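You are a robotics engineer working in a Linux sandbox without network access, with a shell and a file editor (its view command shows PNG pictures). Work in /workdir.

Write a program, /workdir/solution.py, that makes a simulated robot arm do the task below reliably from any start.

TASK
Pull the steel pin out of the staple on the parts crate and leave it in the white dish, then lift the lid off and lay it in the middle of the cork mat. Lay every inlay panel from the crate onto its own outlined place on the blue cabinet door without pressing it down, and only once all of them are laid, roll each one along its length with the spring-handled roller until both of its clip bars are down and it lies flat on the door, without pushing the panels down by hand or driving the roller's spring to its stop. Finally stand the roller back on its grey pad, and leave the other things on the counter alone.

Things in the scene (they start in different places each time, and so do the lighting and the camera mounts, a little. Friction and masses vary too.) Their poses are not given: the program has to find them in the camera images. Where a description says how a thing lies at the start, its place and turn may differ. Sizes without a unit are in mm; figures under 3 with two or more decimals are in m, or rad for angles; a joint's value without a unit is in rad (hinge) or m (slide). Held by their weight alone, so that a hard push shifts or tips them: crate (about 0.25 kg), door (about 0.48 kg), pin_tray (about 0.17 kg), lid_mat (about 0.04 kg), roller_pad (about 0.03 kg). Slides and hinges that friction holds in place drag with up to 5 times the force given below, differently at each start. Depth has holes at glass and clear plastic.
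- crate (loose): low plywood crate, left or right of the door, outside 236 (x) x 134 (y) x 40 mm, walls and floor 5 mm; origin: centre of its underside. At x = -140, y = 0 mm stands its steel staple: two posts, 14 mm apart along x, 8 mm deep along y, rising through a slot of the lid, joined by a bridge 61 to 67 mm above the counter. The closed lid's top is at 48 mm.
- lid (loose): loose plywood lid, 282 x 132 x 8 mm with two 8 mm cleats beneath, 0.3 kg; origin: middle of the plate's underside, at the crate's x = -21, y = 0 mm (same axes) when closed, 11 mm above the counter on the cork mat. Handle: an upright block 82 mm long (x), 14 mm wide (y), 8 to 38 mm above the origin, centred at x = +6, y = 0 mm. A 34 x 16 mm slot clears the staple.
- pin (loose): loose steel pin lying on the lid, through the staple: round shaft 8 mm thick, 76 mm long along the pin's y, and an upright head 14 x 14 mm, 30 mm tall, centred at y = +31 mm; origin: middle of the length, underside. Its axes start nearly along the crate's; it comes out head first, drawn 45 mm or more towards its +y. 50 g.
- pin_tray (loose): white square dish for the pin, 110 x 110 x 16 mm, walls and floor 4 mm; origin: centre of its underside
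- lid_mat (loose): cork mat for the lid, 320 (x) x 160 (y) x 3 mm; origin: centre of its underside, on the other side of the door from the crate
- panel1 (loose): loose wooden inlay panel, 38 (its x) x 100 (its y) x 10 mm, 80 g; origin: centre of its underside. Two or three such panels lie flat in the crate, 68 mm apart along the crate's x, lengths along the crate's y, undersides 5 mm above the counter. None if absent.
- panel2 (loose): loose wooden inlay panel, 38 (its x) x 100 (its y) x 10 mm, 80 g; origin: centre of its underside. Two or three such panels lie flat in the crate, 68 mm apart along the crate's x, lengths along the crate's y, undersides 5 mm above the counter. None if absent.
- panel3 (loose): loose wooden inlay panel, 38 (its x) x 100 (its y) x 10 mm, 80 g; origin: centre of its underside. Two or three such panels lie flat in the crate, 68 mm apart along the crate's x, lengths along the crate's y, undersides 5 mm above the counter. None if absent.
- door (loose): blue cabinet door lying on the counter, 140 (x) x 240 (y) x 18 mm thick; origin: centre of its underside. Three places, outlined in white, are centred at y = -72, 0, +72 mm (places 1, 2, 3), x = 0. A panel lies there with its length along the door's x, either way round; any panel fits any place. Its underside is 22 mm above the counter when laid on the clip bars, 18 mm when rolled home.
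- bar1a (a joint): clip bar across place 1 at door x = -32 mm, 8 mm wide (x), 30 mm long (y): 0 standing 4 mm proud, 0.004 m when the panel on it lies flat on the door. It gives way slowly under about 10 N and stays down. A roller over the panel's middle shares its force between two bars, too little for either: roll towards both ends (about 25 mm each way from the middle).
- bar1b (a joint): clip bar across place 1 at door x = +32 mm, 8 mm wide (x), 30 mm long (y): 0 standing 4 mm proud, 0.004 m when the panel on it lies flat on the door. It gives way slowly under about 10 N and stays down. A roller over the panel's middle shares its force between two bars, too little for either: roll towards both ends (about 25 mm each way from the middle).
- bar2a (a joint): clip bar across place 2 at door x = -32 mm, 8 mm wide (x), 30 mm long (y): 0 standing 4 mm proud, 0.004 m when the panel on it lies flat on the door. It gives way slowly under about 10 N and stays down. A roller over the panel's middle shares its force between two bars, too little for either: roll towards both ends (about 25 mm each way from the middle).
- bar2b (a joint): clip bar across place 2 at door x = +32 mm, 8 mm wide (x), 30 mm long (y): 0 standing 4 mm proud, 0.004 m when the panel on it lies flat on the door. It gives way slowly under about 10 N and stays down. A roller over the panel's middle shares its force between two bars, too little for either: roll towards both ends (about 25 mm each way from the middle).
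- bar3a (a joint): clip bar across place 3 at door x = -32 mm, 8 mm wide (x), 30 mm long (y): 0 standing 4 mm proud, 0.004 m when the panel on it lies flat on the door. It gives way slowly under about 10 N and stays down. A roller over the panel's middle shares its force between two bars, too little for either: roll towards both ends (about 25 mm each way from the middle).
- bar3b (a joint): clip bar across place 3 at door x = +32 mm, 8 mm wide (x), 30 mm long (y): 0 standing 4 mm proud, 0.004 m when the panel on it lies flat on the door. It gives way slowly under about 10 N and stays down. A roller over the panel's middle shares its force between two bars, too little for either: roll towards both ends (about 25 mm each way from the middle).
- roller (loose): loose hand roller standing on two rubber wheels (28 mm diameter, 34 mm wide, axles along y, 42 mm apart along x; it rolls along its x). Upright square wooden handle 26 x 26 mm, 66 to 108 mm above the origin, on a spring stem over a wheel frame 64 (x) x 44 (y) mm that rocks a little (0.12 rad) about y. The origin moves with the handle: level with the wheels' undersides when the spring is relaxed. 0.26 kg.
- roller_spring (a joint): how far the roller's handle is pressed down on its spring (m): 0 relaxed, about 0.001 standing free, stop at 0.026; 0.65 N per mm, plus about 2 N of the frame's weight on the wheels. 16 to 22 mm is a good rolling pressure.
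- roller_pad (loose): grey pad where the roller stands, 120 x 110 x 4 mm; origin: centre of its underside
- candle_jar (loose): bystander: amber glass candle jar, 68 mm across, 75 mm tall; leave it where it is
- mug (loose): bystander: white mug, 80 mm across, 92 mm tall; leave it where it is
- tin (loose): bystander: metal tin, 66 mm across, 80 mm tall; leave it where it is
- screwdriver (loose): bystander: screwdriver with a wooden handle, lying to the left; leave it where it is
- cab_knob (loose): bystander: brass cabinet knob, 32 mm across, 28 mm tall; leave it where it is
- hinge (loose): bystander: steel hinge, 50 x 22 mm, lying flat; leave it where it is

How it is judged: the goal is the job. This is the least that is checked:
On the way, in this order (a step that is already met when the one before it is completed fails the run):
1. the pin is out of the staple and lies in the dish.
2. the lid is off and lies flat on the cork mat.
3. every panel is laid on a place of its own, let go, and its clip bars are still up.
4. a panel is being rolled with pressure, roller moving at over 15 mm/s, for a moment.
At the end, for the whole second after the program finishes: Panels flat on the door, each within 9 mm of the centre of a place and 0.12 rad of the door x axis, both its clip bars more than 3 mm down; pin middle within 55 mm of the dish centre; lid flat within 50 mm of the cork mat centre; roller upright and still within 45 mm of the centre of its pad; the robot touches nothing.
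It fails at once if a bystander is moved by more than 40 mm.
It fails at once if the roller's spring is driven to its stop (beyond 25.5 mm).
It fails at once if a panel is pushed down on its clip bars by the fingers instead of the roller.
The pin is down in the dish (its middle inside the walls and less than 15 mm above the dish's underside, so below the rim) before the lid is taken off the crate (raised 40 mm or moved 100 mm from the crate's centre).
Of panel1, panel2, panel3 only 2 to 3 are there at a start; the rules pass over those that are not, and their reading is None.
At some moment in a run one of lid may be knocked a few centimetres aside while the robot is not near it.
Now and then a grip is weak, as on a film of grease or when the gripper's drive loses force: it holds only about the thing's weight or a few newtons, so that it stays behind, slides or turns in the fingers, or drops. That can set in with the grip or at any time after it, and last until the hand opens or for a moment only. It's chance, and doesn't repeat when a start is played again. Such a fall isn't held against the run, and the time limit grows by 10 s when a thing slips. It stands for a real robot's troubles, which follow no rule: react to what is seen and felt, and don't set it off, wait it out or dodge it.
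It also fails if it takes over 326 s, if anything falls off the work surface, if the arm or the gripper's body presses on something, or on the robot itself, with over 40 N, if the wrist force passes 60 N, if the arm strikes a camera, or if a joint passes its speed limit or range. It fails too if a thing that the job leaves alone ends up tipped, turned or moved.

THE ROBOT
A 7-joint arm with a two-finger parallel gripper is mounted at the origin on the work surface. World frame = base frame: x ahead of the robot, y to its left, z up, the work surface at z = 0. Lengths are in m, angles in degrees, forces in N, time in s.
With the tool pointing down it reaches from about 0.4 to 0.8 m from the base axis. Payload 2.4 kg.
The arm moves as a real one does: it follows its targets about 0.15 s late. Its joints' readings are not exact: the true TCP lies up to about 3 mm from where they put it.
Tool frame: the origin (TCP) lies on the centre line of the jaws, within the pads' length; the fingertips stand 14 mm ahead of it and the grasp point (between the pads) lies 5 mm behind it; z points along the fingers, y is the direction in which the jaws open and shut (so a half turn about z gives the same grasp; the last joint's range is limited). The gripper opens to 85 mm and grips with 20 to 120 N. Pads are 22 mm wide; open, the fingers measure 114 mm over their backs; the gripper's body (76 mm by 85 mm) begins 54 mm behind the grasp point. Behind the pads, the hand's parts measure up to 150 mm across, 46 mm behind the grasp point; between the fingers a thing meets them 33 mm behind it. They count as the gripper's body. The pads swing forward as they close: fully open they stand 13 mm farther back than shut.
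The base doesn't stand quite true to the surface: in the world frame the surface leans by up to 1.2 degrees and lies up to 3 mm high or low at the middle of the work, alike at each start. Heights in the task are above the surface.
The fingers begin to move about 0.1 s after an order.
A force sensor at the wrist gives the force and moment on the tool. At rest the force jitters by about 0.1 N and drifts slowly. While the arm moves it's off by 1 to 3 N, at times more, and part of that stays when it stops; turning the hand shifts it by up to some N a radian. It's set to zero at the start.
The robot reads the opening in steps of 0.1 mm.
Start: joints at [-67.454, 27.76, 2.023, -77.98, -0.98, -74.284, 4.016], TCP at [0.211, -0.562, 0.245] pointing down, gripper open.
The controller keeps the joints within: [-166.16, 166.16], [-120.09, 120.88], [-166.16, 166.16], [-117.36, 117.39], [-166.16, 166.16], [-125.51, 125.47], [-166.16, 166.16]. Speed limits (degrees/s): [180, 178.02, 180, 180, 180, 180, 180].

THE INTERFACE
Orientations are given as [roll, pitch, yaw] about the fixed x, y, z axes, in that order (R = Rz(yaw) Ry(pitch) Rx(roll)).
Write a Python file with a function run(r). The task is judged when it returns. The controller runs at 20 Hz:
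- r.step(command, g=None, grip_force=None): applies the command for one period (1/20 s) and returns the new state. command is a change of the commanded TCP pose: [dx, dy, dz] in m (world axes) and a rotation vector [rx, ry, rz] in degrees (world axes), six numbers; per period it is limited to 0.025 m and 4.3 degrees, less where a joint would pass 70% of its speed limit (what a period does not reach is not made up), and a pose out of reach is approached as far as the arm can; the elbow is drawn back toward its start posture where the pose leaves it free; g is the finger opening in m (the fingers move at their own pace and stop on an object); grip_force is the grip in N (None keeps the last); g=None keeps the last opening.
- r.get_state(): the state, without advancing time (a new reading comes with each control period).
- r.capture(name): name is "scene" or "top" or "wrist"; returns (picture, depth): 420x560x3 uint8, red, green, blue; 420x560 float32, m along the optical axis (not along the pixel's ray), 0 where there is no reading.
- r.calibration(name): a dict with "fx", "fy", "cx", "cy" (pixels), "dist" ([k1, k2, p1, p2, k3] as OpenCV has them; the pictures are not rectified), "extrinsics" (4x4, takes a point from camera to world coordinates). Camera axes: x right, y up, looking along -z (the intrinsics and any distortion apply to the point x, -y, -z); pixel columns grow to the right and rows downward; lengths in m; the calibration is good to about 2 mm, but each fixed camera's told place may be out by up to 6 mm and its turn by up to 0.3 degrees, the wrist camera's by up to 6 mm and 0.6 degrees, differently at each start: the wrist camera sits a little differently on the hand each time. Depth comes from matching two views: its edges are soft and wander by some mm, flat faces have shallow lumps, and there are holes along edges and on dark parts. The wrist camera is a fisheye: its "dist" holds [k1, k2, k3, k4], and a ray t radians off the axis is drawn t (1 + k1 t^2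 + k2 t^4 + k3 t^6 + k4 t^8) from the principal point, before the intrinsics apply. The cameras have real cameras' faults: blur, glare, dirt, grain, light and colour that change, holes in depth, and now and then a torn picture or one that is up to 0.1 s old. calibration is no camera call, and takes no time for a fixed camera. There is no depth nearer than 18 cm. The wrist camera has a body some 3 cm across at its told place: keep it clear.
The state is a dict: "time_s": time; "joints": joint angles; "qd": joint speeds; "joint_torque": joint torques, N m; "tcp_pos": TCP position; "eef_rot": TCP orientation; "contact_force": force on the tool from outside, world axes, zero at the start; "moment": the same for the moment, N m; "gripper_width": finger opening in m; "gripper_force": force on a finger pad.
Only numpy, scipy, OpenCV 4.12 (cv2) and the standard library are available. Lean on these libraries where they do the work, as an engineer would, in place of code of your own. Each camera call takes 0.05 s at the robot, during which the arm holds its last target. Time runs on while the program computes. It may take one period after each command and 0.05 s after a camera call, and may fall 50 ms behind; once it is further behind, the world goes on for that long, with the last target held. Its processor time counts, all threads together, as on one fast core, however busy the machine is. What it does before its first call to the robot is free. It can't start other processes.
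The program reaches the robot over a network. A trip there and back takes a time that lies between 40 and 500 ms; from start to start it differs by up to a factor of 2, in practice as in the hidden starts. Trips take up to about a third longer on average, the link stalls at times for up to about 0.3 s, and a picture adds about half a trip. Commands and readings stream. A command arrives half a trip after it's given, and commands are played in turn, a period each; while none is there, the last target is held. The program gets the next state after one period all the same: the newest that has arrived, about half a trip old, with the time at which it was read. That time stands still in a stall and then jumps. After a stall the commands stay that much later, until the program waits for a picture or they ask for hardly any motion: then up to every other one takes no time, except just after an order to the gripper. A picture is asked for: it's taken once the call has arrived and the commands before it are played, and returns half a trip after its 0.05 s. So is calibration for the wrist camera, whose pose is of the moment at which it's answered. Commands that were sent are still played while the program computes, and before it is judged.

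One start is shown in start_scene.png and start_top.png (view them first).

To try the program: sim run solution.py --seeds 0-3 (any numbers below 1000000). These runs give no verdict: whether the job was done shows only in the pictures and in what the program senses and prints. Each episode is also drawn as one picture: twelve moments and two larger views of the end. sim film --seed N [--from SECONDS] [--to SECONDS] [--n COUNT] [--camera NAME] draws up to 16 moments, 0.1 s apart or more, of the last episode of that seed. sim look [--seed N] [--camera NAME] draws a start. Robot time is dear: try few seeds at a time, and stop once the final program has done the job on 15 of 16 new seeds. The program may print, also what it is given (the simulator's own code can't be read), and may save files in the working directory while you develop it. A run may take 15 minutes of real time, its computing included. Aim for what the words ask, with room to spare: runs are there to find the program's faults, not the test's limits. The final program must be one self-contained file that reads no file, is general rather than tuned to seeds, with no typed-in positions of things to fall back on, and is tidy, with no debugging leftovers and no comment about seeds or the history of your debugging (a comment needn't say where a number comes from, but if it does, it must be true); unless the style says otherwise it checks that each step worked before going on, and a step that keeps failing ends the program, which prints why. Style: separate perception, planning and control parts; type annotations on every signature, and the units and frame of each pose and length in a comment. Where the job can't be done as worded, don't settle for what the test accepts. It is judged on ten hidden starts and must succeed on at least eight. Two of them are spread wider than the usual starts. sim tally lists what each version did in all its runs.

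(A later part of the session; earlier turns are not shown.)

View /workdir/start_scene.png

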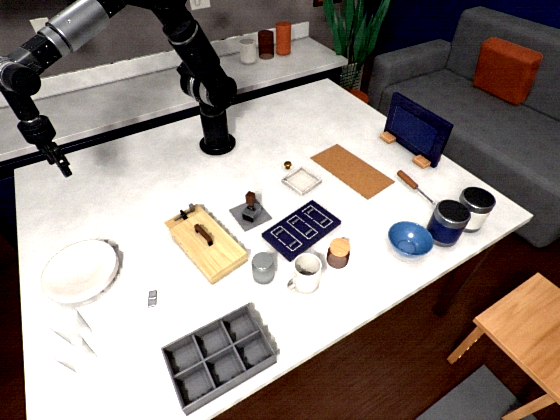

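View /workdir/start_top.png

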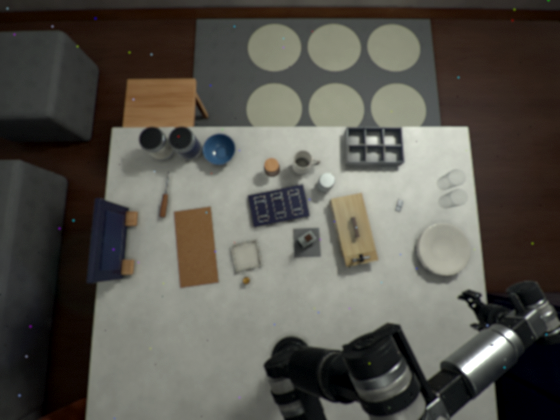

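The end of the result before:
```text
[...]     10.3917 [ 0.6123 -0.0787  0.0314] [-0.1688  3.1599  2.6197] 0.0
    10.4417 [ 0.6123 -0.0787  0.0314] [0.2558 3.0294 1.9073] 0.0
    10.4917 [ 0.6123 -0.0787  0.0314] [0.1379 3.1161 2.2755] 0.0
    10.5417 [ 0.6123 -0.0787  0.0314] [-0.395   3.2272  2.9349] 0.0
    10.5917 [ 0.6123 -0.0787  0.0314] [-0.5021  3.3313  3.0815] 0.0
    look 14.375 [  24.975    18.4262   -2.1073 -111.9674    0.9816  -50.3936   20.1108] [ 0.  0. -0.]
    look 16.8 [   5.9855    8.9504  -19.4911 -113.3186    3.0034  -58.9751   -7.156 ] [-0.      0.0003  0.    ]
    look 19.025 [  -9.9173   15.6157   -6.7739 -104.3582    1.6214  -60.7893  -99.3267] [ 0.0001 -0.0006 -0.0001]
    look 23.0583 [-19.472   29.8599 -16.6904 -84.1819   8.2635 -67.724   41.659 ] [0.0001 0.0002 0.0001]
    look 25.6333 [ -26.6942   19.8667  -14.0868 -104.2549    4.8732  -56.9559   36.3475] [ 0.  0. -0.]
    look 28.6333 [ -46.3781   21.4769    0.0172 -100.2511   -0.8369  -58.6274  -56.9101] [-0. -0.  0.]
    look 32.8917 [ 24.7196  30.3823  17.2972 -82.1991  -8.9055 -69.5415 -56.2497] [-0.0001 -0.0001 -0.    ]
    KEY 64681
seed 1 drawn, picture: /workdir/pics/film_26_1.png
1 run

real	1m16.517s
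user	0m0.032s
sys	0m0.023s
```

```bash
cd /workdir; cat > dl.py <<'E'
import glob,os,pickle,time,sys
os.environ['OMP_NUM_THREADS']='1';os.environ['OPENBLAS_NUM_THREADS']='1'
exec(''.join(open('src/'+f).read() for f in('a_head.py','b_models.py','c_perc.py','d_ctrl.py')))
np.set_printoptions(precision=4,suppress=True,linewidth=170)
def load(k):
    R=pickle.load(open(f'data/run_{k}.pkl','rb'));L=Lens(R['wc'],True)
    return R,[View(L,[v['d']],v['cam'],.7) for v in R['views']]
C0=plane_frame(np.array([.55,0,0]),np.array([.011,.006,1]))
def hm(v,hi=.05):
    h=into(v.counter(C0,.0006),v.points)[...,2]
    im=cv2.applyColorMap(np.clip(np.nan_to_num(h+.003)/hi*255,0,255).astype('uint8'),cv2.COLORMAP_TURBO);im[np.isnan(h)]=0;return im
def draw(im,v,T,shape,col=(0,0,255)):
    for f in shape:
        a,b=np.array(f.size)/2;c=np.array([[a,b],[a,-b],[-a,-b],[-a,b],[a,b]])+f.centre
        p=np.concatenate([np.linspace(c[i],c[i+1],8) for i in range(4)])
        uv=v.lens.pixels(into(v.camera,out_of(T,np.c_[p,np.full(len(p),f.top)])))
        cv2.polylines(im,[(uv*16).astype('int32')],True,col,1,cv2.LINE_AA,4)
def sheet(ims,name,n=3):
    ims=list(ims)
    while len(ims)%n: ims.append(ims[0]*0)
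    cv2.imwrite(name,np.vstack([np.hstack(ims[i:i+n]) for i in range(0,len(ims),n)]))
E
cat > v.py <<'E'
from dl import *
R,V=load('64681')
sheet([v['im'][...,::-1] for v in R['views']],'a.png')
sheet([hm(v,h) for v,h in zip(V,[.03,.02,.12,.12,.09,.09,.09,.01])],'b.png')
for v in V: print(v.counter(C0,.0006)[:3,2:].T.ravel())
E
python3 v.py
```

View /workdir/a.png

View /workdir/b.png

```text
[0.0182 0.0047 0.9998 0.55   0.     0.0009]
[0.0172 0.0054 0.9998 0.55   0.     0.    ]
[0.0177 0.0043 0.9998 0.55   0.     0.0002]
[ 0.0189  0.0098  0.9998  0.55   -0.     -0.0005]
[0.0128 0.0031 0.9999 0.55   0.     0.0018]
[0.0127 0.0031 0.9999 0.55   0.     0.002 ]
[0.0181 0.0033 0.9998 0.55   0.     0.0008]
[0.0164 0.012  0.9998 0.55   0.     0.0021]
```

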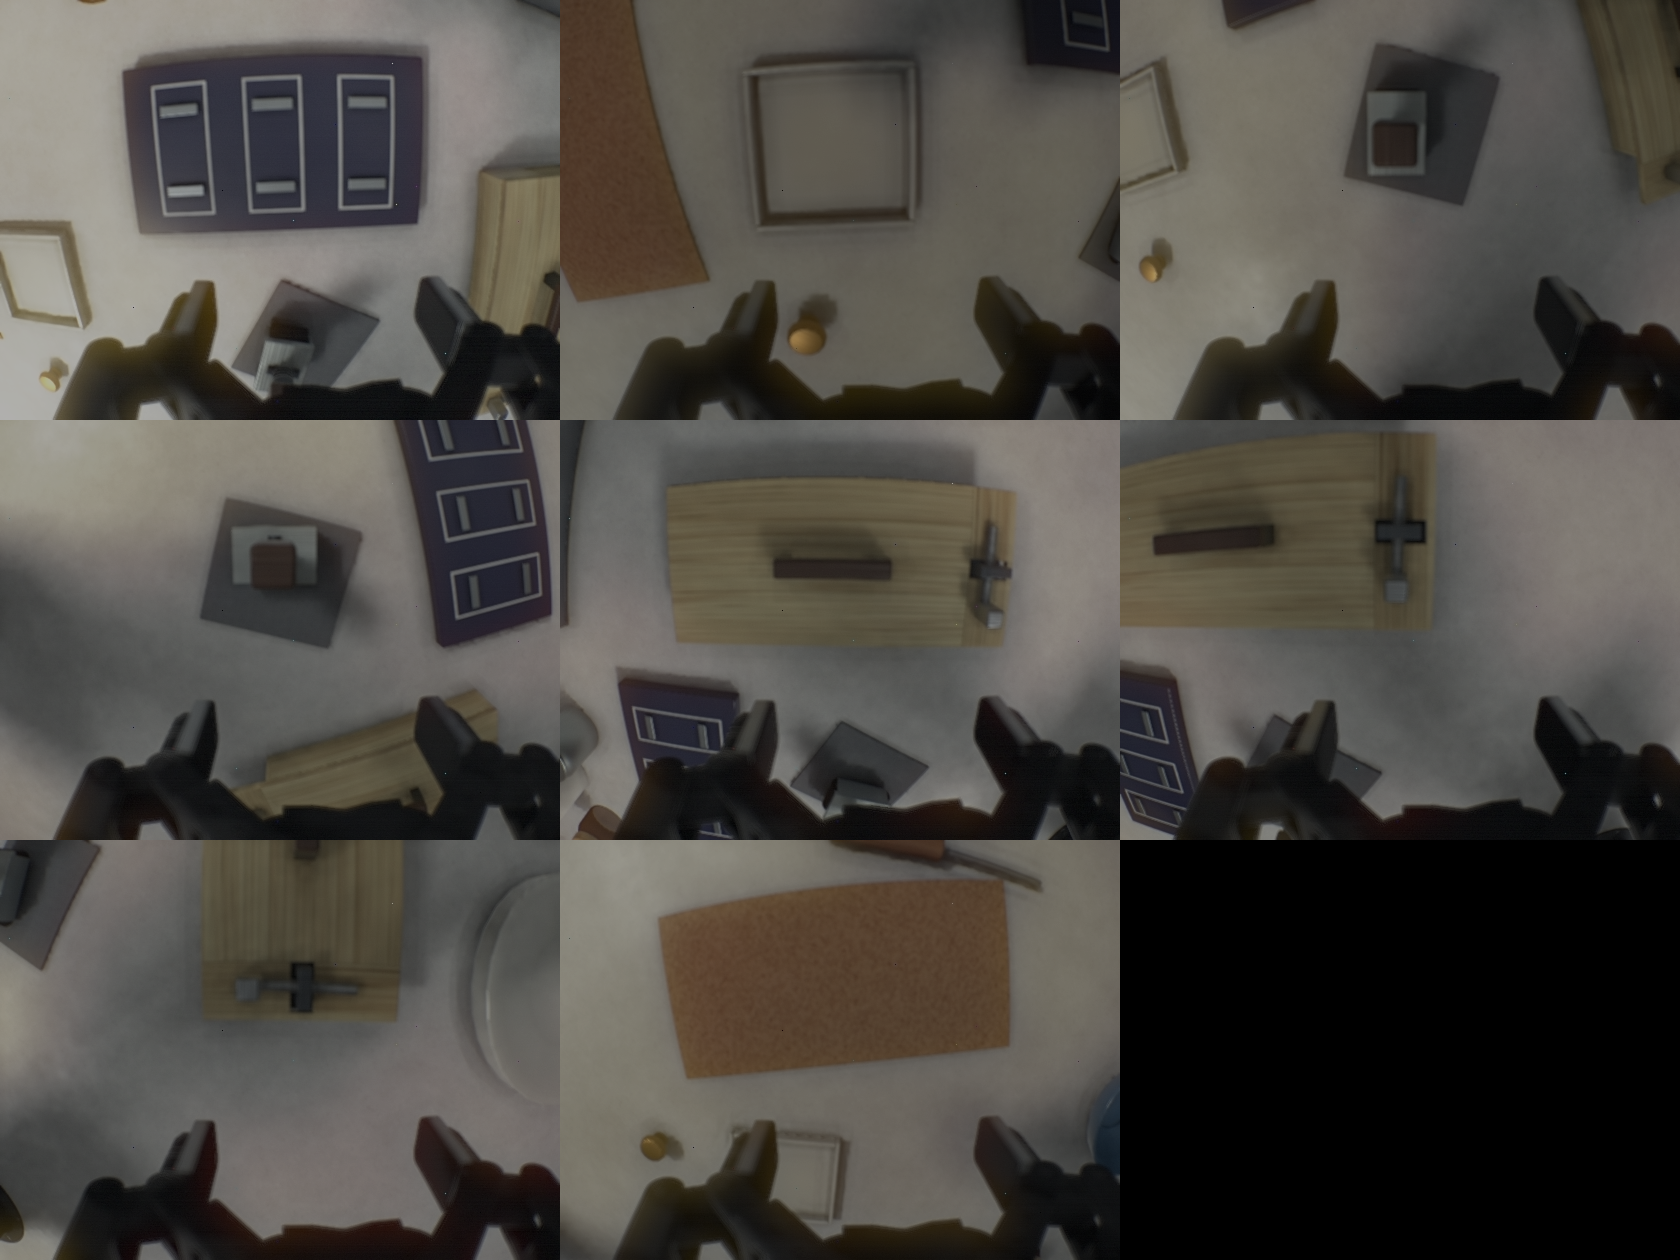

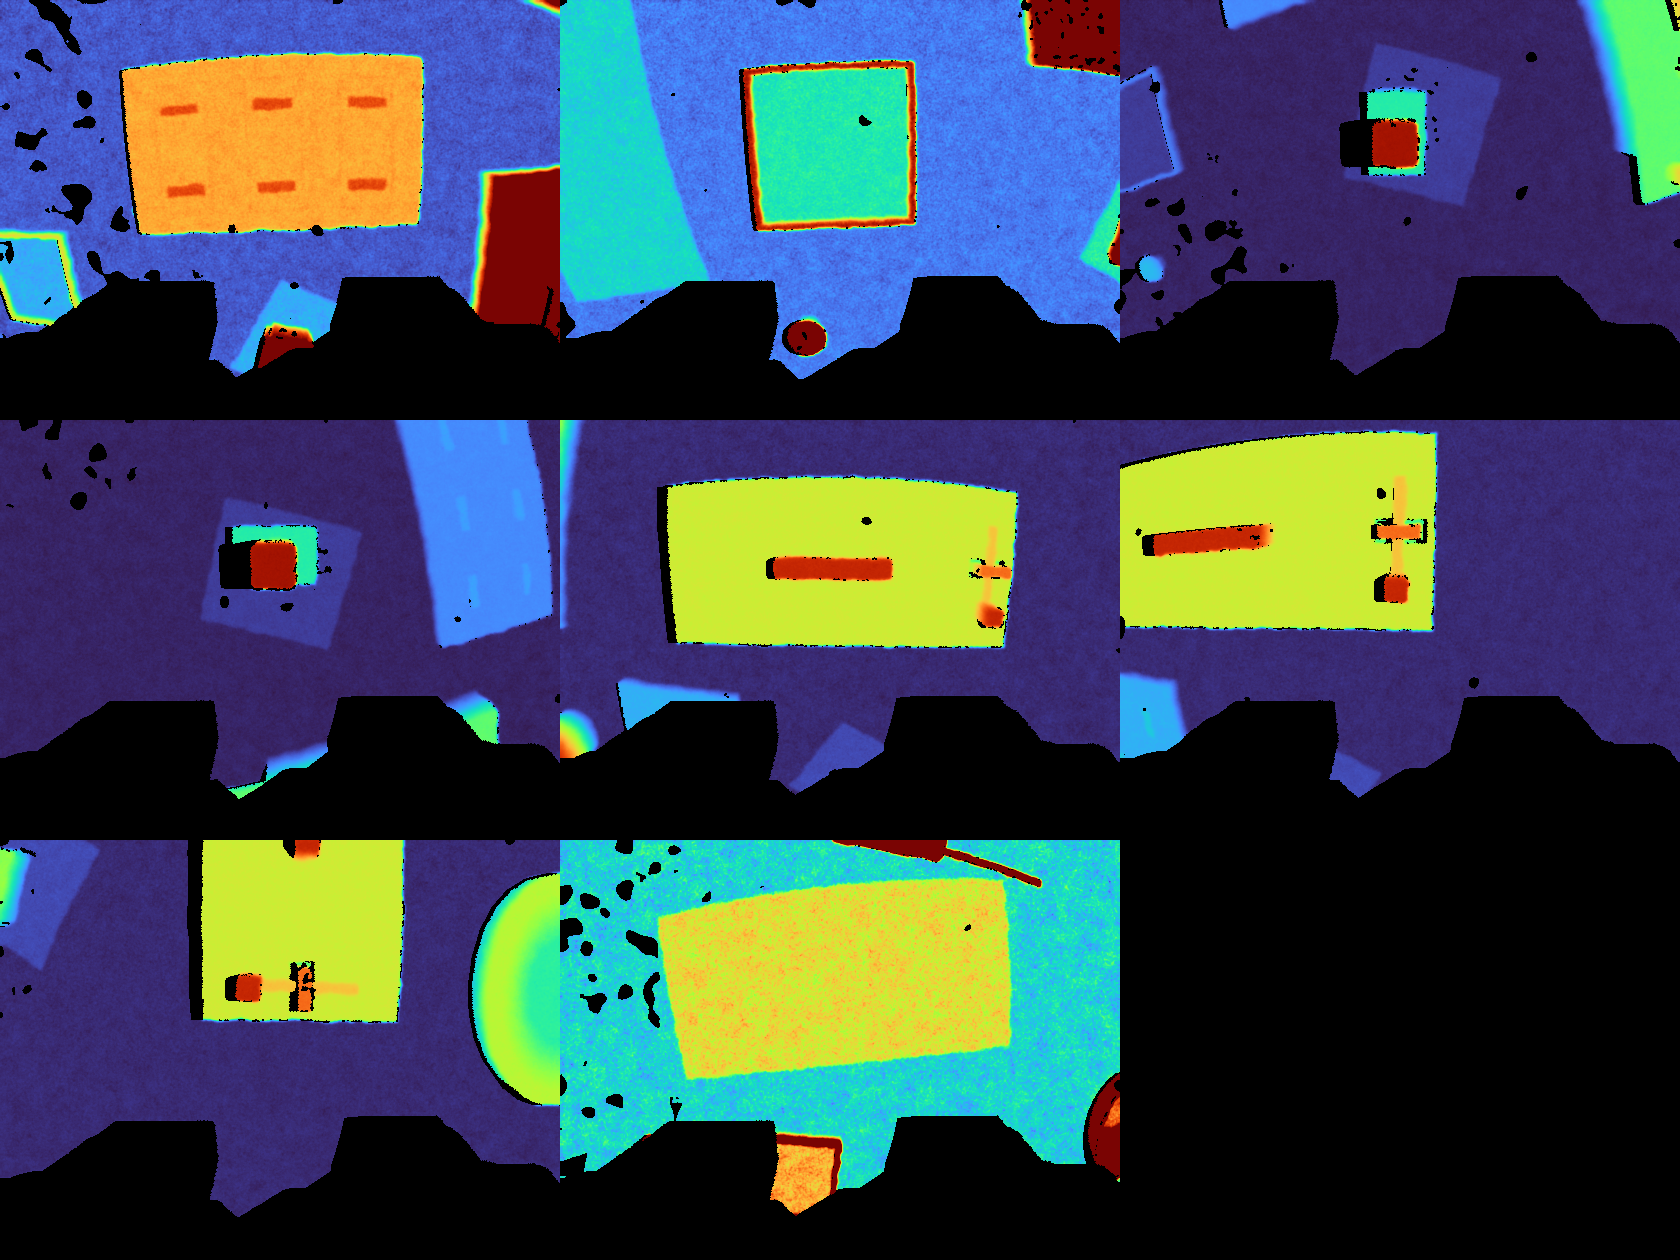

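```bash
cd /workdir; cat > v.py <<'E'
from dl import *
R,V=load('64681')
G=[v.counter(C0,.0006) for v in V]
ims=[v['im'][...,::-1].copy() for v in R['views']]
h=into(G[2],V[2].points)[...,2];print('frame',np.nanmedian(h[95:115,255:300]),'top',np.nanmedian(h[130:160,260:290]))
h=into(G[3],V[3].points)[...,2];print('frame',np.nanmedian(h[110:120,240:300]))
ROLLER=(ROLLER[0],Face((.064,.044),.042,soft=.004))
def T(i,sh,f):
    t=time.process_time();ms=f();ms=ms if isinstance(ms,list) else [ms]
    for m in ms: print(i,m.pose[:3,3]*1000,round(np.degrees(yaw_of(m.pose)),2),round(m.score,2),round(time.process_time()-t,2));draw(ims[i],V[i],m.pose,sh)
    return ms[0].pose
at=lambda i,x,y,z=0,yaw=0:onto(G[i],pose(x,y,0,yaw),z)
T(0,DOOR,lambda:locate(V[0],DOOR,at(0,.61,-.08),.03,.4))
T(1,DISH,lambda:locate(V[1],DISH,at(1,.459,.167),.04,np.pi/2))
for i in(2,3):
    T(i,ROLLER,lambda:locate(V[i],ROLLER,at(i,.411,-.104,.003),.03,np.pi))
    T(i,PAD,lambda:locate(V[i],PAD,at(i,.411,-.104),.05,np.pi))
lid=T(4,LID,lambda:find_plates(V[4],LID,.5))
lid=lid if abs(yaw_of(lid))<1.5 else lid@pose(yaw=np.pi)
for i in(4,5,6):
    l=seat(V[i],LID[0],lid)
    T(i,STAPLE,lambda:locate(V[i],STAPLE,l,.01,0))
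    T(i,PIN,lambda:locate(V[i],PIN,l@pose(STAPLE_X,0,.008),.03,.6))
print(locate(V[4],STAPLE,lid@pose(yaw=np.pi),.01,0).score, align(V[4],LID,lid@pose(yaw=np.pi)).score,align(V[4],LID,lid).score)
T(7,MAT,lambda:locate(V[7],MAT,at(7,.53,.37,0,.25),.05,.6))
sheet(ims,'a.png')
E
python3 v.py
```

View /workdir/a.png

```text
frame 0.03996539 top 0.11122206
frame 0.040050846
0 [611.7498 -78.825    0.1943] 6.28 0.93 0.07
1 [459.6629 169.2161   0.6789] 4.71 0.52 0.08
2 [414.3249 -97.4834   6.043 ] -7.3 0.5 0.27
2 [ 413.8709 -121.6634    3.1535] -22.17 0.66 0.12
3 [ 407.5672 -108.1399    6.22  ] -6.04 0.51 0.27
3 [ 411.0827 -128.4093    3.3511] -21.85 0.7 0.12
4 [ 488.3338 -357.9264   43.6918] 10.05 0.84 0.34
4 [ 489.0284 -359.8841   43.6894] 9.72 0.82 0.02
4 [ 372.0538 -377.2881   53.2915] 7.17 0.62 0.06
5 [ 488.8053 -358.0335   43.8211] 10.17 0.83 0.02
5 [ 371.2006 -376.7719   53.4255] 8.18 0.69 0.05
6 [ 480.7848 -357.1148   43.1777] 10.38 0.73 0.02
6 [ 363.8698 -375.8248   53.4806] 8.24 0.68 0.05
0.08326919376850128 0.7719289064407349 0.8513690233230591
7 [484.4024 375.8839  -1.2828] 15.37 0.83 0.1
```

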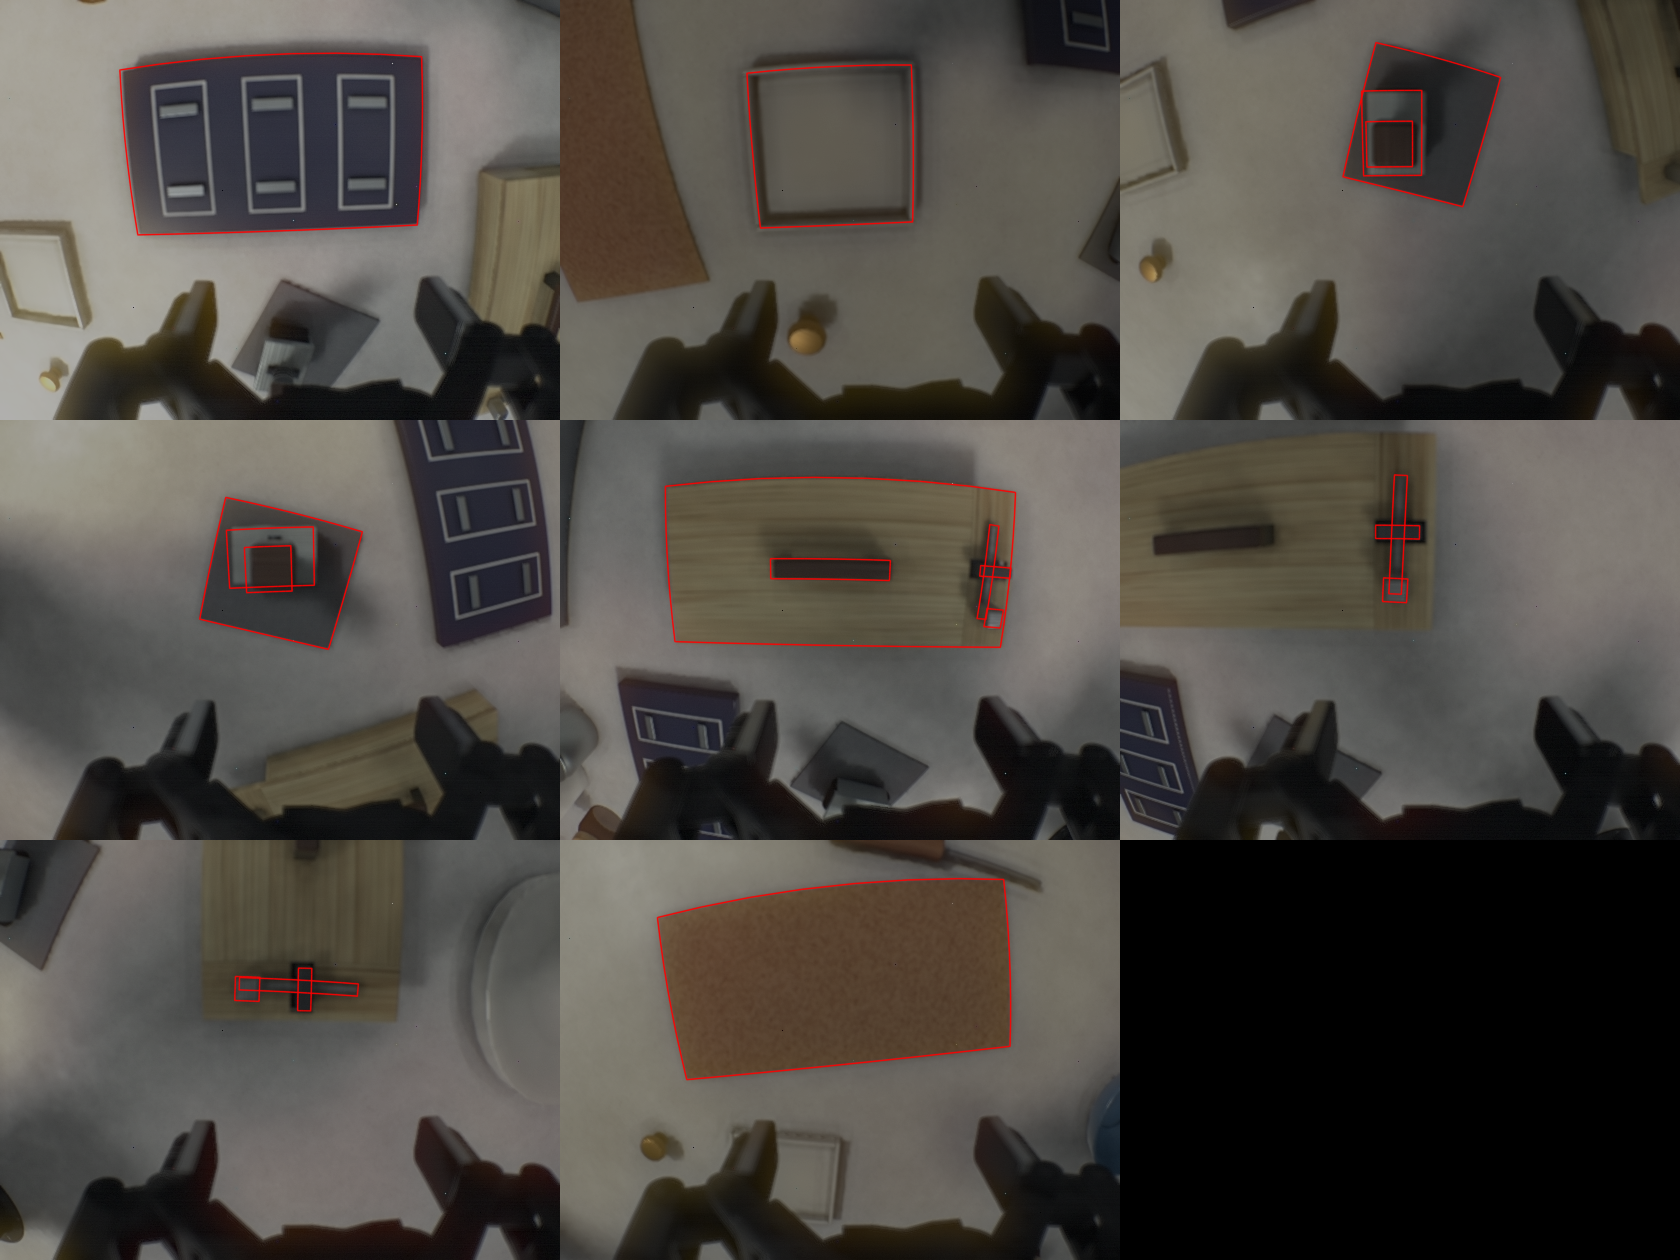

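```bash
cd /workdir; cat > v.py <<'E'
from dl import *
R,V=load('64681');o,l=pickle.load(open('data/probe.pkl','rb'))
S=[s for s,_,_ in R['log']]+l
r=np.array([np.hypot(*s['tcp_pos'][:2]) for s in S]);z=np.array([s['tcp_pos'][2] for s in S]);j=np.radians([s['joints'][3] for s in S])
f=lambda p,r,z:np.arccos(np.clip((r*r+(z+p[0])**2-p[1])/p[2],-1,1))
s=least_squares(lambda p:f(p,r,z)+j,[.1,.4,.4]);print(s.x,np.degrees(np.abs(s.fun).max()),np.degrees(np.abs(s.fun).mean()))
for zz in(.02,.05,.09,.15,.2):print(zz,[round(np.degrees(f(s.x,rr,zz)),1) for rr in(.38,.39,.4,.41,.42,.43,.45)])
E
python3 v.py
```

```text
[0.013  0.3549 0.4002] 6.244460791390344 1.6033089407517893
0.02 [np.float64(121.5), np.float64(120.3), np.float64(119.0), np.float64(117.6), np.float64(116.3), np.float64(115.0), np.float64(112.2)]
0.05 [np.float64(121.1), np.float64(119.8), np.float64(118.5), np.float64(117.2), np.float64(115.9), np.float64(114.5), np.float64(111.8)]
0.09 [np.float64(120.0), np.float64(118.7), np.float64(117.4), np.float64(116.1), np.float64(114.8), np.float64(113.5), np.float64(110.7)]
0.15 [np.float64(117.4), np.float64(116.1), np.float64(114.9), np.float64(113.6), np.float64(112.3), np.float64(111.0), np.float64(108.3)]
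0.2 [np.float64(114.4), np.float64(113.2), np.float64(111.9), np.float64(110.7), np.float64(109.4), np.float64(108.1), np.float64(105.5)]
```

```bash
cd /workdir; python3 - <<'E'
p='src/c_perc.py';s=open(p).read()
a=s.index("def template(");b=s.index("def turns(")
s=s[:a]+'''def agreement(face: Face, evidence: Array, distance: Array) -> Array:
    """How well the evidence shows both the face and lower ground around it (0 to 1), for every
    position of a window whose cells lie `distance` (m) outside the face."""
    inside, around = distance < 0, (distance >= 0) & (distance < face.rim)
    solid, clear = (cv2.matchTemplate(evidence, (mask / mask.sum()).astype(np.float32), cv2.TM_CCORR)
                    for mask in (inside, around))
    return np.sqrt(np.maximum(solid, 0) * np.maximum(-clear, 0))


'''+s[b:]
s=s.replace('''np.mean([cv2.matchTemplate(evidence, template(face, face.distance(*local)), cv2.TM_CCORR)
                          for face, evidence in zip(shape, seen)], axis=0)''','''np.mean([agreement(face, evidence, face.distance(*local))
                          for face, evidence in zip(shape, seen)], axis=0)''')
s=s.replace("np.sum(evidence * template(face, face.distance(*local)))","agreement(face, evidence, face.distance(*local))")
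s=s.replace('''class View:
''','''def fill_shadows(depth: Array, focal: float) -> Array:
    """The wrist camera has no depth (m) in a strip left of each near edge, which its second view
    cannot see. What lies there is the background, so carry that on. `focal` is in pixels."""
    columns = np.arange(depth.shape[1])
    left = np.maximum.accumulate(np.where(depth > 0, columns, 0), axis=1)
    right = np.minimum.accumulate(np.where(depth > 0, columns, columns[-1])[:, ::-1], axis=1)[:, ::-1]
    far = np.take_along_axis(depth, left, axis=1) + 1e-6
    near = np.take_along_axis(depth, right, axis=1) + 1e-6
    shadow = focal * STEREO_BASE * (1 / near - 1 / far)
    return np.where((depth == 0) & (np.minimum(near, far) > 0.1) & (shadow > 1) & (right - left < shadow + 5), far, depth)


class View:
''')
s=s.replace('''are looked for
''','''are looked for
STEREO_BASE = 0.056                         # m between the wrist camera's two views
''',1)
s=s.replace('''    cell = 0.002 if min(min(face.size) for face in shape) < 0.03 and shape is not LID else 0.004
    step = 1.5 * cell / max(face.radius() for face in shape)
''','''    cell = 0.002 if min(shape[0].size) < 0.03 else 0.004
    step = 2 * cell / max(face.radius() for face in shape)
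''')
s=s.replace('''        rough = search([view], shape, patch @ pose(z=-face.top), 0.3 * max(face.size), turns(0.6, 0.05), 0.004)
''','''        yaws = turns(np.pi, 0.1) if face.size[0] == face.size[1] else turns(0.6, 0.05)
        rough = search([view], shape, patch @ pose(z=-face.top), 0.3 * max(face.size), yaws, 0.004)
''')
s=s.replace('''@dataclass
class Layout''','''def mount_correction(hands: Sequence[Pose], mount: Pose, sightings: Sequence[Pose]) -> tuple[Pose, float]:
    """The wrist camera's true pose in the hand frame, from one thing sighted with the hand at several
    turns and the camera taken to be at `mount`. Also returns the worst remaining disagreement (m)."""
    seen = [relative(hand @ mount, sighting) for hand, sighting in zip(hands, sightings)]

    def nudged(frame: Pose, nudge: Array) -> Pose:
        return frame @ rigid(Rotation.from_rotvec(nudge[3:]), nudge[:3])

    def errors(nudges: Array) -> Array:
        camera, thing = nudged(mount, nudges[:6]), nudged(sightings[0], nudges[6:])
        offsets = [relative(thing, hand @ camera @ each) for hand, each in zip(hands, seen)]
        return np.array([[*each[:3, 3], *Rotation.from_matrix(each[:3, :3]).as_rotvec()] for each in offsets])

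    def misfit(nudges: Array) -> Array:
        return np.concatenate([(errors(nudges) / [4e-4, 4e-4, 4e-4, 8e-4, 8e-4, 3e-3]).ravel(),
                               nudges[:3] / 0.005, nudges[3:6] / 0.007])

    nudges = least_squares(misfit, np.zeros(12), x_scale=0.001).x
    return nudged(mount, nudges[:6]), float(np.abs(errors(nudges)[:, :3]).max())


@dataclass
class Layout''')
open(p,'w').write(s)
p='src/b_models.py';s=open(p).read()
s=s.replace("0.036, soft=0.004","0.037, soft=0.004")
s=s.replace('''PIN: Shape = (Face((0.014, 0.014), 0.030, (0.0, PIN_HEAD_Y), soft=0.006),
              Face((0.008, 0.076), 0.007, rim=0.005))
''','''PIN: Shape = (Face((0.014, 0.014), 0.030, (0.0, PIN_HEAD_Y), soft=0.006),
              Face((0.008, 0.060), 0.007, (0.0, -0.008), rim=0.005))
PIN_ON_ITS_SIDE: tuple[Shape, ...] = tuple(
    (Face((0.030, 0.014), 0.014, (side, PIN_HEAD_Y), soft=0.004), Face((0.008, 0.060), 0.009, (0.0, -0.008), rim=0.005))
    for side in (-0.011, 0.011))
''')
open(p,'w').write(s)
p='src/d_ctrl.py';s=open(p).read()
s=s.replace('''View(self.lens, [depth], self''','''View(self.lens, [fill_shadows(depth, float(self.lens.focal[0]))], self''')
open(p,'w').write(s)
E
sed -i "s/View(L,\[v\['d'\]\]/View(L,[fill_shadows(v['d'],float(L.focal[0]))]/" dl.py
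sed -i 's/FAR_LID, np.pi, 0.45/FAR_LID, np.pi, 0.4/' src/c_perc.py
OMP_NUM_THREADS=1 python3 t1.py
cat > v.py <<'E'
from dl import *
R,V=load('64681')
G=[v.counter(C0,.0006) for v in V]
ims=[v['im'][...,::-1].copy() for v in R['views']]
def T(i,sh,f):
    t=time.process_time();ms=f();ms=ms if isinstance(ms,list) else [ms]
    for m in ms: print(i,m.pose[:3,3]*1000,round(np.degrees(yaw_of(m.pose)),2),round(m.score,2),round(time.process_time()-t,2));draw(ims[i],V[i],m.pose,sh)
    return ms[0].pose if ms else None
at=lambda i,x,y,z=0,yaw=0:onto(G[i],pose(x,y,0,yaw),z)
T(0,DOOR,lambda:locate(V[0],DOOR,at(0,.61,-.08),.03,.4))
T(1,DISH,lambda:locate(V[1],DISH,at(1,.459,.167),.04,np.pi/2))
for i in(2,3):
    T(i,ROLLER,lambda:locate(V[i],ROLLER,at(i,.411,-.104,.003),.03,np.pi))
    T(i,ROLLER,lambda:find_plates(V[i],ROLLER,.4))
    T(i,PAD,lambda:locate(V[i],PAD,at(i,.411,-.104),.05,np.pi))
lid=T(4,LID,lambda:find_plates(V[4],LID,.5))
lid=lid if abs(yaw_of(lid))<1.5 else lid@pose(yaw=np.pi)
for i in(4,5,6):
    l=seat(V[i],LID[0],lid)
    T(i,STAPLE,lambda:locate(V[i],STAPLE,l,.01,0))
    T(i,PIN,lambda:locate(V[i],PIN,l@pose(STAPLE_X,0,.008),.03,.6))
print(locate(V[4],STAPLE,lid@pose(yaw=np.pi),.01,0).score, align(V[4],LID,lid@pose(yaw=np.pi)).score,align(V[4],LID,lid).score)
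T(7,MAT,lambda:locate(V[7],MAT,at(7,.53,.37,0,.25),.05,.6))
sheet(ims,'a.png')
E
python3 v.py
```

View /workdir/a.png

```text
[(0.83, 0.0), (0.81, 0.0), (0.72, 0.0), (0.49, 0.0), (0.37, 0.0)] 1.02 [0.407 0.124] [ 0.41  -0.123]
[(0.8, 0.0), (0.81, 0.0), (0.48, 0.0), (0.38, 0.14), (0.33, 0.15)] 0.91 [0.451 0.104] [ 0.522 -0.177]
[(0.78, 0.0), (0.8, 0.0), (0.66, 0.0), (0.37, 0.03), (0.37, 0.0)] 0.83 [ 0.531 -0.192] [0.403 0.169]
[(0.73, 0.0), (0.75, 0.0), (0.45, 0.0), (0.37, 0.17), (0.33, 0.0)] 0.65 [ 0.411 -0.104] [0.459 0.167]
[(0.76, 0.0), (0.75, 0.0), (0.64, 0.0), (0.47, 0.22), (0.31, 0.0)] 0.7 [0.407 0.18 ] [ 0.439 -0.005]
[(0.79, 0.0), (0.79, 0.0), (0.64, 0.0), (0.35, 0.0), (0.37, 0.0)] 0.9 [ 0.447 -0.128] [0.419 0.063]
[(0.84, 0.0), (0.79, 0.0), (0.65, 0.0), (0.36, 0.12), (0.42, 0.0)] 0.95 [0.423 0.08 ] [ 0.475 -0.105]
[(0.79, 0.0), (0.77, 0.0), (0.51, 0.0), (0.45, 0.06), (0.28, 0.0)] 0.94 [ 0.447 -0.188] [0.481 0.072]
[(0.77, 0.0), (0.76, 0.0), (0.58, 0.0), (0.44, 0.1), (0.41, 0.0)] 0.64 [0.467 0.112] [ 0.424 -0.116]
[(0.84, 0.0), (0.74, 0.0), (0.59, 0.0), (0.38, 0.13), (0.34, 0.0)] 0.61 [ 0.511 -0.108] [0.466 0.051]
[(0.8, 0.0), (0.77, 0.0), (0.34, 0.0), (0.38, 0.16), (0.32, 0.0)] 0.61 [0.423 0.128] [ 0.434 -0.117]
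[(0.8, 0.0), (0.8, 0.0), (0.48, 0.0), (0.5, 0.26), (0.5, 0.0)] 0.62 [0.423 0.076] [ 0.428 -0.085]
[(0.83, 0.0), (0.79, 0.0), (0.7, 0.0), (0.44, 0.18), (0.31, 0.0)] 0.6 [ 0.435 -0.004] [0.431 0.19 ]
[(0.82, 0.0), (0.74, 0.0), (0.53, 0.0), (0.47, 0.14), (0.4, 0.0)] 0.62 [ 0.427 -0.044] [0.411 0.143]
[(0.82, 0.0), (0.8, 0.0), (0.41, 0.0), (0.34, 0.0), (0.43, 0.0)] 0.88 [0.419 0.06 ] [ 0.436 -0.115]
[(0.8, 0.0), (0.82, 0.0), (0.53, 0.0), (0.44, 0.06), (0.29, 0.0)] 1.02 [0.411 0.12 ] [ 0.383 -0.184]
[(0.79, 0.0), (0.77, 0.0), (0.48, 0.0), (0.38, 0.23), (0.33, 0.0)] 0.96 [0.423 0.176] [ 0.455 -0.04 ]
[(0.76, 0.0), (0.76, 0.0), (0.59, 0.0), (0.46, 0.27), (0.29, 0.0)] 0.7 [0.443 0.116] [ 0.439 -0.06 ]
[(0.84, 0.0), (0.83, 0.0), (0.67, 0.0), (0.47, 0.21), (0.25, 0.0)] 0.66 [ 0.427 -0.176] [0.515 0.217]
[(0.83, 0.0), (0.72, 0.0), (0.54, 0.0), (0.36, 0.22), (0.3, 0.0)] 0.62 [0.471 0.108] [ 0.459 -0.065]
[(0.82, 0.0), (0.81, 0.0), (0.55, 0.0), (0.27, 0.19), (0.34, 0.0)] 0.64 [ 0.467 -0.084] [0.43 0.06]
[(0.79, 0.0), (0.81, 0.0), (0.39, 0.0), (0.45, 0.07), (0.38, 0.0)] 0.64 [ 0.439 -0.008] [ 0.488 -0.148]
[(0.84, 0.0), (0.82, 0.0), (0.7, 0.0), (0.44, 0.08), (0.3, 0.0)] 0.63 [ 0.403 -0.152] [0.391 0.168]
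[(0.81, 0.0), (0.8, 0.0), (0.67, 0.0), (0.41, 0.0), (0.32, 0.0)] 0.65 [ 0.467 -0.028] [0.419 0.111]
0 [611.864  -80.3929   0.2005] 6.33 0.94 0.08
1 [459.4029 170.2492   0.6786] 1.58 0.37 0.1
2 [ 413.4517 -101.0836    6.0827] -7.03 0.67 0.36
2 [ 413.814  -101.07      6.3058] -7.32 0.64 0.48
2 [ 413.6386 -122.2281    3.1692] -21.82 0.66 0.19
3 [ 411.3032 -107.4289    6.1426] -7.93 0.63 0.37
3 [ 412.3298 -107.02      6.4864] 172.88 0.58 0.33
3 [ 411.0792 -128.4223    3.3513] -21.85 0.73 0.18
4 [ 486.4633 -358.2854   43.7174] 10.08 0.88 0.59
4 [ 488.8471 -359.4494   43.6899] 9.96 0.84 0.05
4 [ 371.6656 -376.6425   53.2938] 8.03 0.64 0.11
5 [ 488.2508 -358.5172   43.8308] 10.01 0.84 0.06
5 [ 370.8744 -376.4519   53.428 ] 8.62 0.72 0.12
6 [ 480.6999 -357.1002   43.1707] 10.64 0.78 0.05
6 [ 363.8529 -375.995    53.4879] 8.29 0.76 0.09
0.0 0.7904472351074219 0.8800731301307678
7 [484.3382 375.8726  -1.2813] 15.36 0.83 0.18
```

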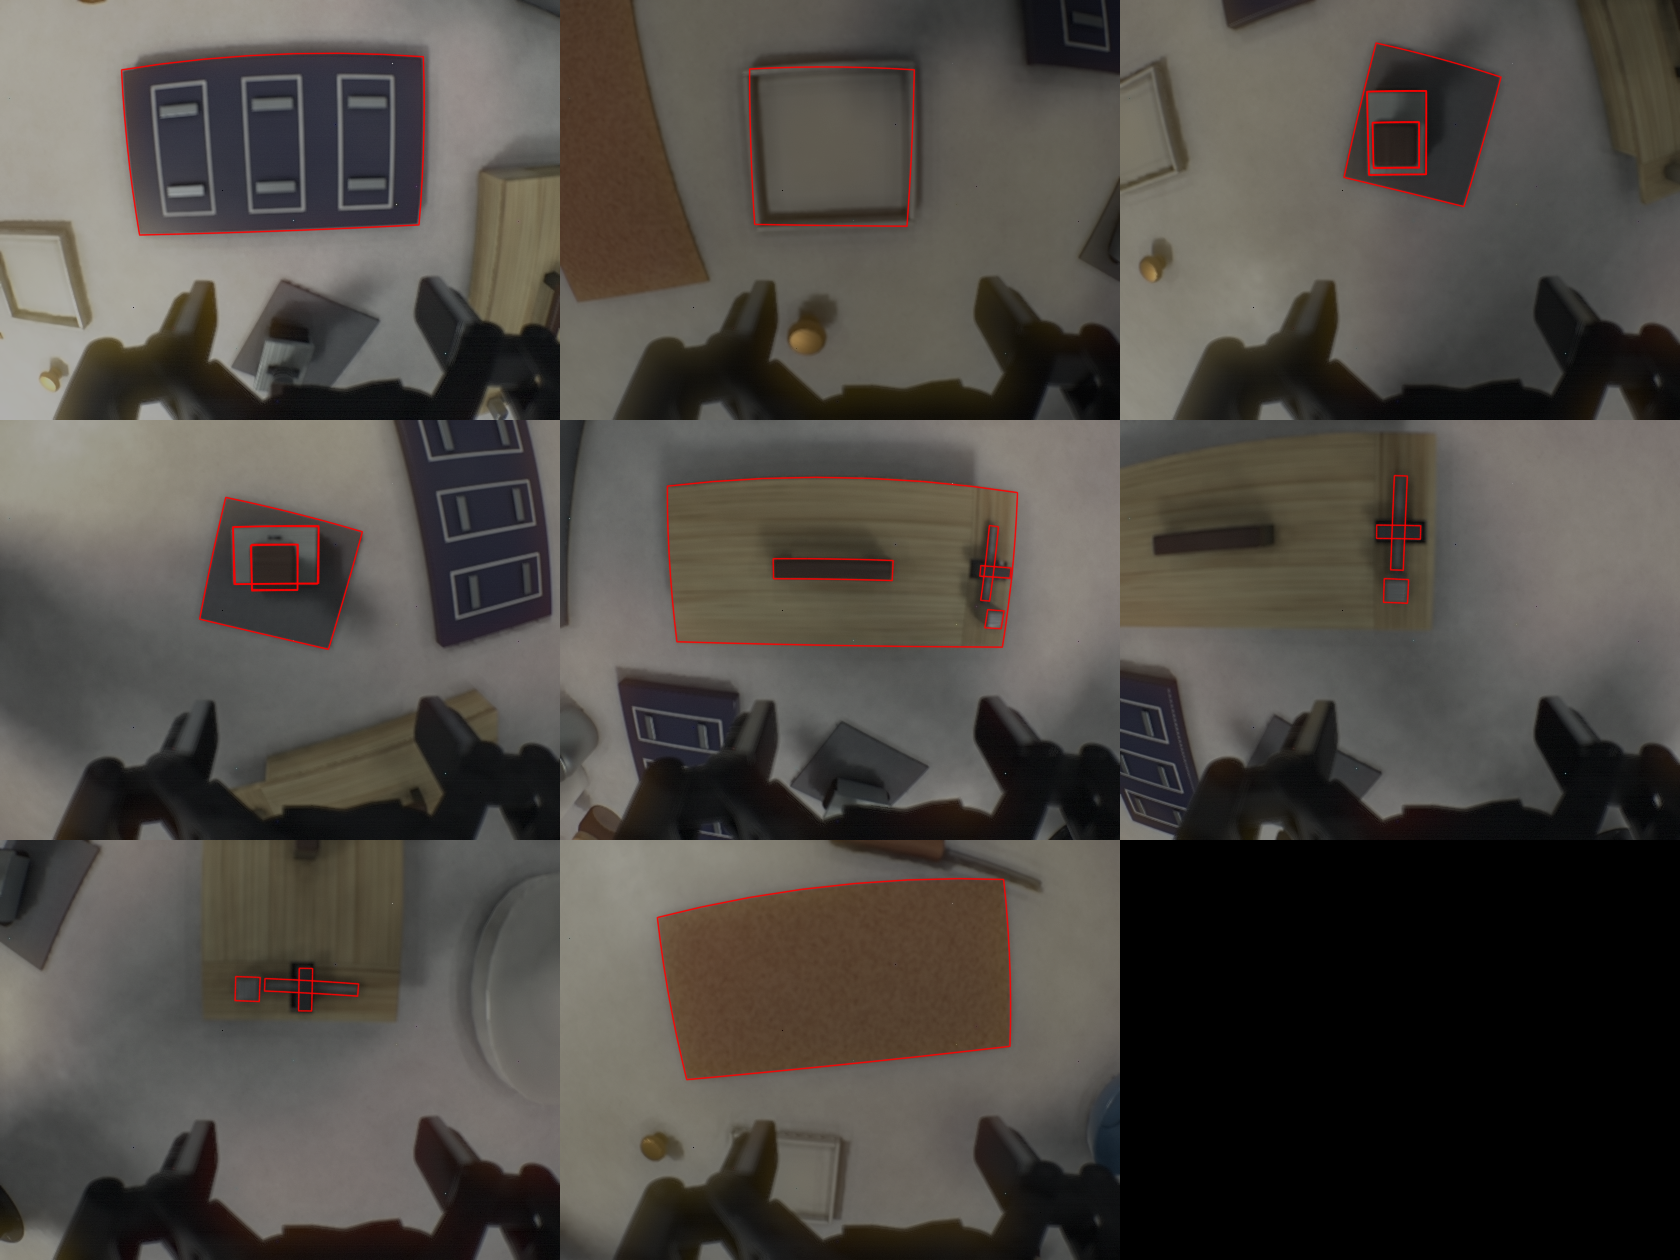

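```bash
cd /workdir; python3 - <<'E'
p='src/b_models.py';s=open(p).read()
s=s.replace('''looked at

''','''looked at
    wall: float = np.inf                    # finite for the rim of a hollow thing: its thickness

''')
s=s.replace('''        return np.maximum(np.abs(x - self.centre[0]) - self.size[0] / 2,
                          np.abs(y - self.centre[1]) - self.size[1] / 2)
''','''        outer = np.maximum(np.abs(x - self.centre[0]) - self.size[0] / 2,
                           np.abs(y - self.centre[1]) - self.size[1] / 2)
        return np.maximum(outer, -outer - self.wall)
''')
s=s.replace('''DISH: Shape = (Face((0.110, 0.110), DISH_FLOOR, soft=0.002, hide=0.016),)''','''CRATE: Shape = (Face((0.236, 0.134), LID_CLOSED, soft=0.008, wall=0.005),)
DISH: Shape = (Face((0.110, 0.110), 0.016, soft=0.005, wall=0.004),)''')
s=s.replace("0.102, soft=0.010, hide=0.025","0.100, soft=0.015, hide=0.025")
open(p,'w').write(s)
p='src/c_perc.py';s=open(p).read()
s=s.replace('''    mat = find("mat", FAR_MAT, np.pi, 0.12)
    dish = find("dish", FAR_DISH, np.pi / 2, 0.15)
''','''    dish = find("dish", FAR_DISH, np.pi / 2, 0.1)
    mat = find("mat", FAR_MAT, np.pi, 0.1)
''').replace('FAR_ROLLER, 0.0, 0.3','FAR_ROLLER, 0.0, 0.15')
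s=s.replace("cell = 0.002 if min(shape[0].size) < 0.03 else 0.004","cell = 0.002 if min(*shape[0].size, shape[0].wall) < 0.03 else 0.004")
open(p,'w').write(s)
E
OMP_NUM_THREADS=1 python3 t1.py | cut -c1-110; python3 v.py | head -2
```

```text
[(0.83, 0.0), (0.81, 0.0), (0.79, 0.0), (0.37, 0.22), (0.49, 0.0)] 0.81 [0.407 0.124] [ 0.41  -0.123]
[(0.8, 0.0), (0.81, 0.0), (0.64, 0.0), (0.33, 0.15), (0.38, 0.0)] 0.63 [0.451 0.104] [ 0.522 -0.177]
[(0.78, 0.0), (0.8, 0.0), (0.75, 0.0), (0.37, 0.07), (0.37, 0.0)] 0.67 [ 0.531 -0.192] [0.403 0.169]
[(0.73, 0.0), (0.75, 0.0), (0.58, 0.0), (0.33, 0.18), (0.37, 0.0)] 1.05 [ 0.411 -0.104] [0.459 0.167]
[(0.76, 0.0), (0.75, 0.0), (0.74, 0.0), (0.31, 0.21), (0.47, 0.0)] 0.87 [0.407 0.18 ] [ 0.439 -0.005]
[(0.79, 0.0), (0.79, 0.0), (0.74, 0.0), (0.37, 0.11), (0.35, 0.0)] 0.96 [ 0.447 -0.128] [0.419 0.063]
[(0.84, 0.0), (0.79, 0.0), (0.71, 0.0), (0.42, 0.09), (0.36, 0.0)] 1.02 [0.423 0.08 ] [ 0.475 -0.105]
[(0.79, 0.0), (0.77, 0.0), (0.66, 0.0), (0.28, 0.2), (0.45, 0.0)] 0.79 [ 0.443 -0.188] [0.481 0.072]
[(0.77, 0.0), (0.76, 0.0), (0.72, 0.0), (0.41, 0.19), (0.44, 0.0)] 0.7 [0.463 0.112] [ 0.424 -0.116]
[(0.84, 0.0), (0.74, 0.0), (0.68, 0.0), (0.34, 0.25), (0.38, 0.0)] 0.61 [ 0.511 -0.112] [0.466 0.051]
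[(0.8, 0.0), (0.77, 0.0), (0.57, 0.0), (0.32, 0.09), (0.38, 0.12)] 0.65 [0.423 0.128] [ 0.434 -0.117]
[(0.8, 0.0), (0.8, 0.0), (0.63, 0.0), (0.5, 0.19), (0.5, 0.0)] 0.65 [0.423 0.076] [ 0.428 -0.085]
[(0.83, 0.0), (0.79, 0.0), (0.78, 0.0), (0.31, 0.22), (0.44, 0.0)] 0.69 [ 0.435 -0.   ] [0.431 0.19 ]
[(0.82, 0.0), (0.74, 0.0), (0.62, 0.0), (0.4, 0.18), (0.47, 0.0)] 0.67 [ 0.427 -0.044] [0.411 0.143]
[(0.82, 0.0), (0.8, 0.0), (0.59, 0.0), (0.43, 0.16), (0.34, 0.0)] 0.64 [0.419 0.06 ] [ 0.436 -0.115]
[(0.8, 0.0), (0.82, 0.0), (0.67, 0.0), (0.29, 0.14), (0.44, 0.0)] 0.67 [0.411 0.12 ] [ 0.383 -0.184]
[(0.79, 0.0), (0.77, 0.0), (0.6, 0.0), (0.33, 0.09), (0.38, 0.06)] 1.03 [0.423 0.176] [ 0.455 -0.04 ]
[(0.76, 0.0), (0.76, 0.0), (0.73, 0.0), (0.29, 0.13), (0.46, 0.0)] 0.8 [0.439 0.116] [ 0.439 -0.06 ]
[(0.84, 0.0), (0.83, 0.0), (0.71, 0.0), (0.25, 0.21), (0.47, 0.0)] 0.8 [ 0.431 -0.176] [0.515 0.217]
[(0.83, 0.0), (0.72, 0.0), (0.62, 0.0), (0.3, 0.09), (0.36, 0.0)] 0.98 [0.471 0.108] [ 0.459 -0.065]
[(0.82, 0.0), (0.81, 0.0), (0.72, 0.0), (0.34, 0.1), (0.27, 0.0)] 1.06 [ 0.467 -0.08 ] [0.43 0.06]
[(0.79, 0.0), (0.81, 0.0), (0.6, 0.0), (0.38, 0.14), (0.45, 0.0)] 0.8 [ 0.439 -0.008] [ 0.488 -0.148]
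[(0.84, 0.0), (0.82, 0.0), (0.78, 0.0), (0.3, 0.2), (0.44, 0.0)] 0.75 [ 0.403 -0.152] [0.391 0.168]
[(0.81, 0.0), (0.8, 0.0), (0.76, 0.0), (0.32, 0.14), (0.41, 0.0)] 0.64 [ 0.471 -0.028] [0.419 0.111]
0 [611.864  -80.3929   0.2005] 6.33 0.94 0.13
1 [461.7003 169.3132   0.6441] 4.61 0.69 0.26
```

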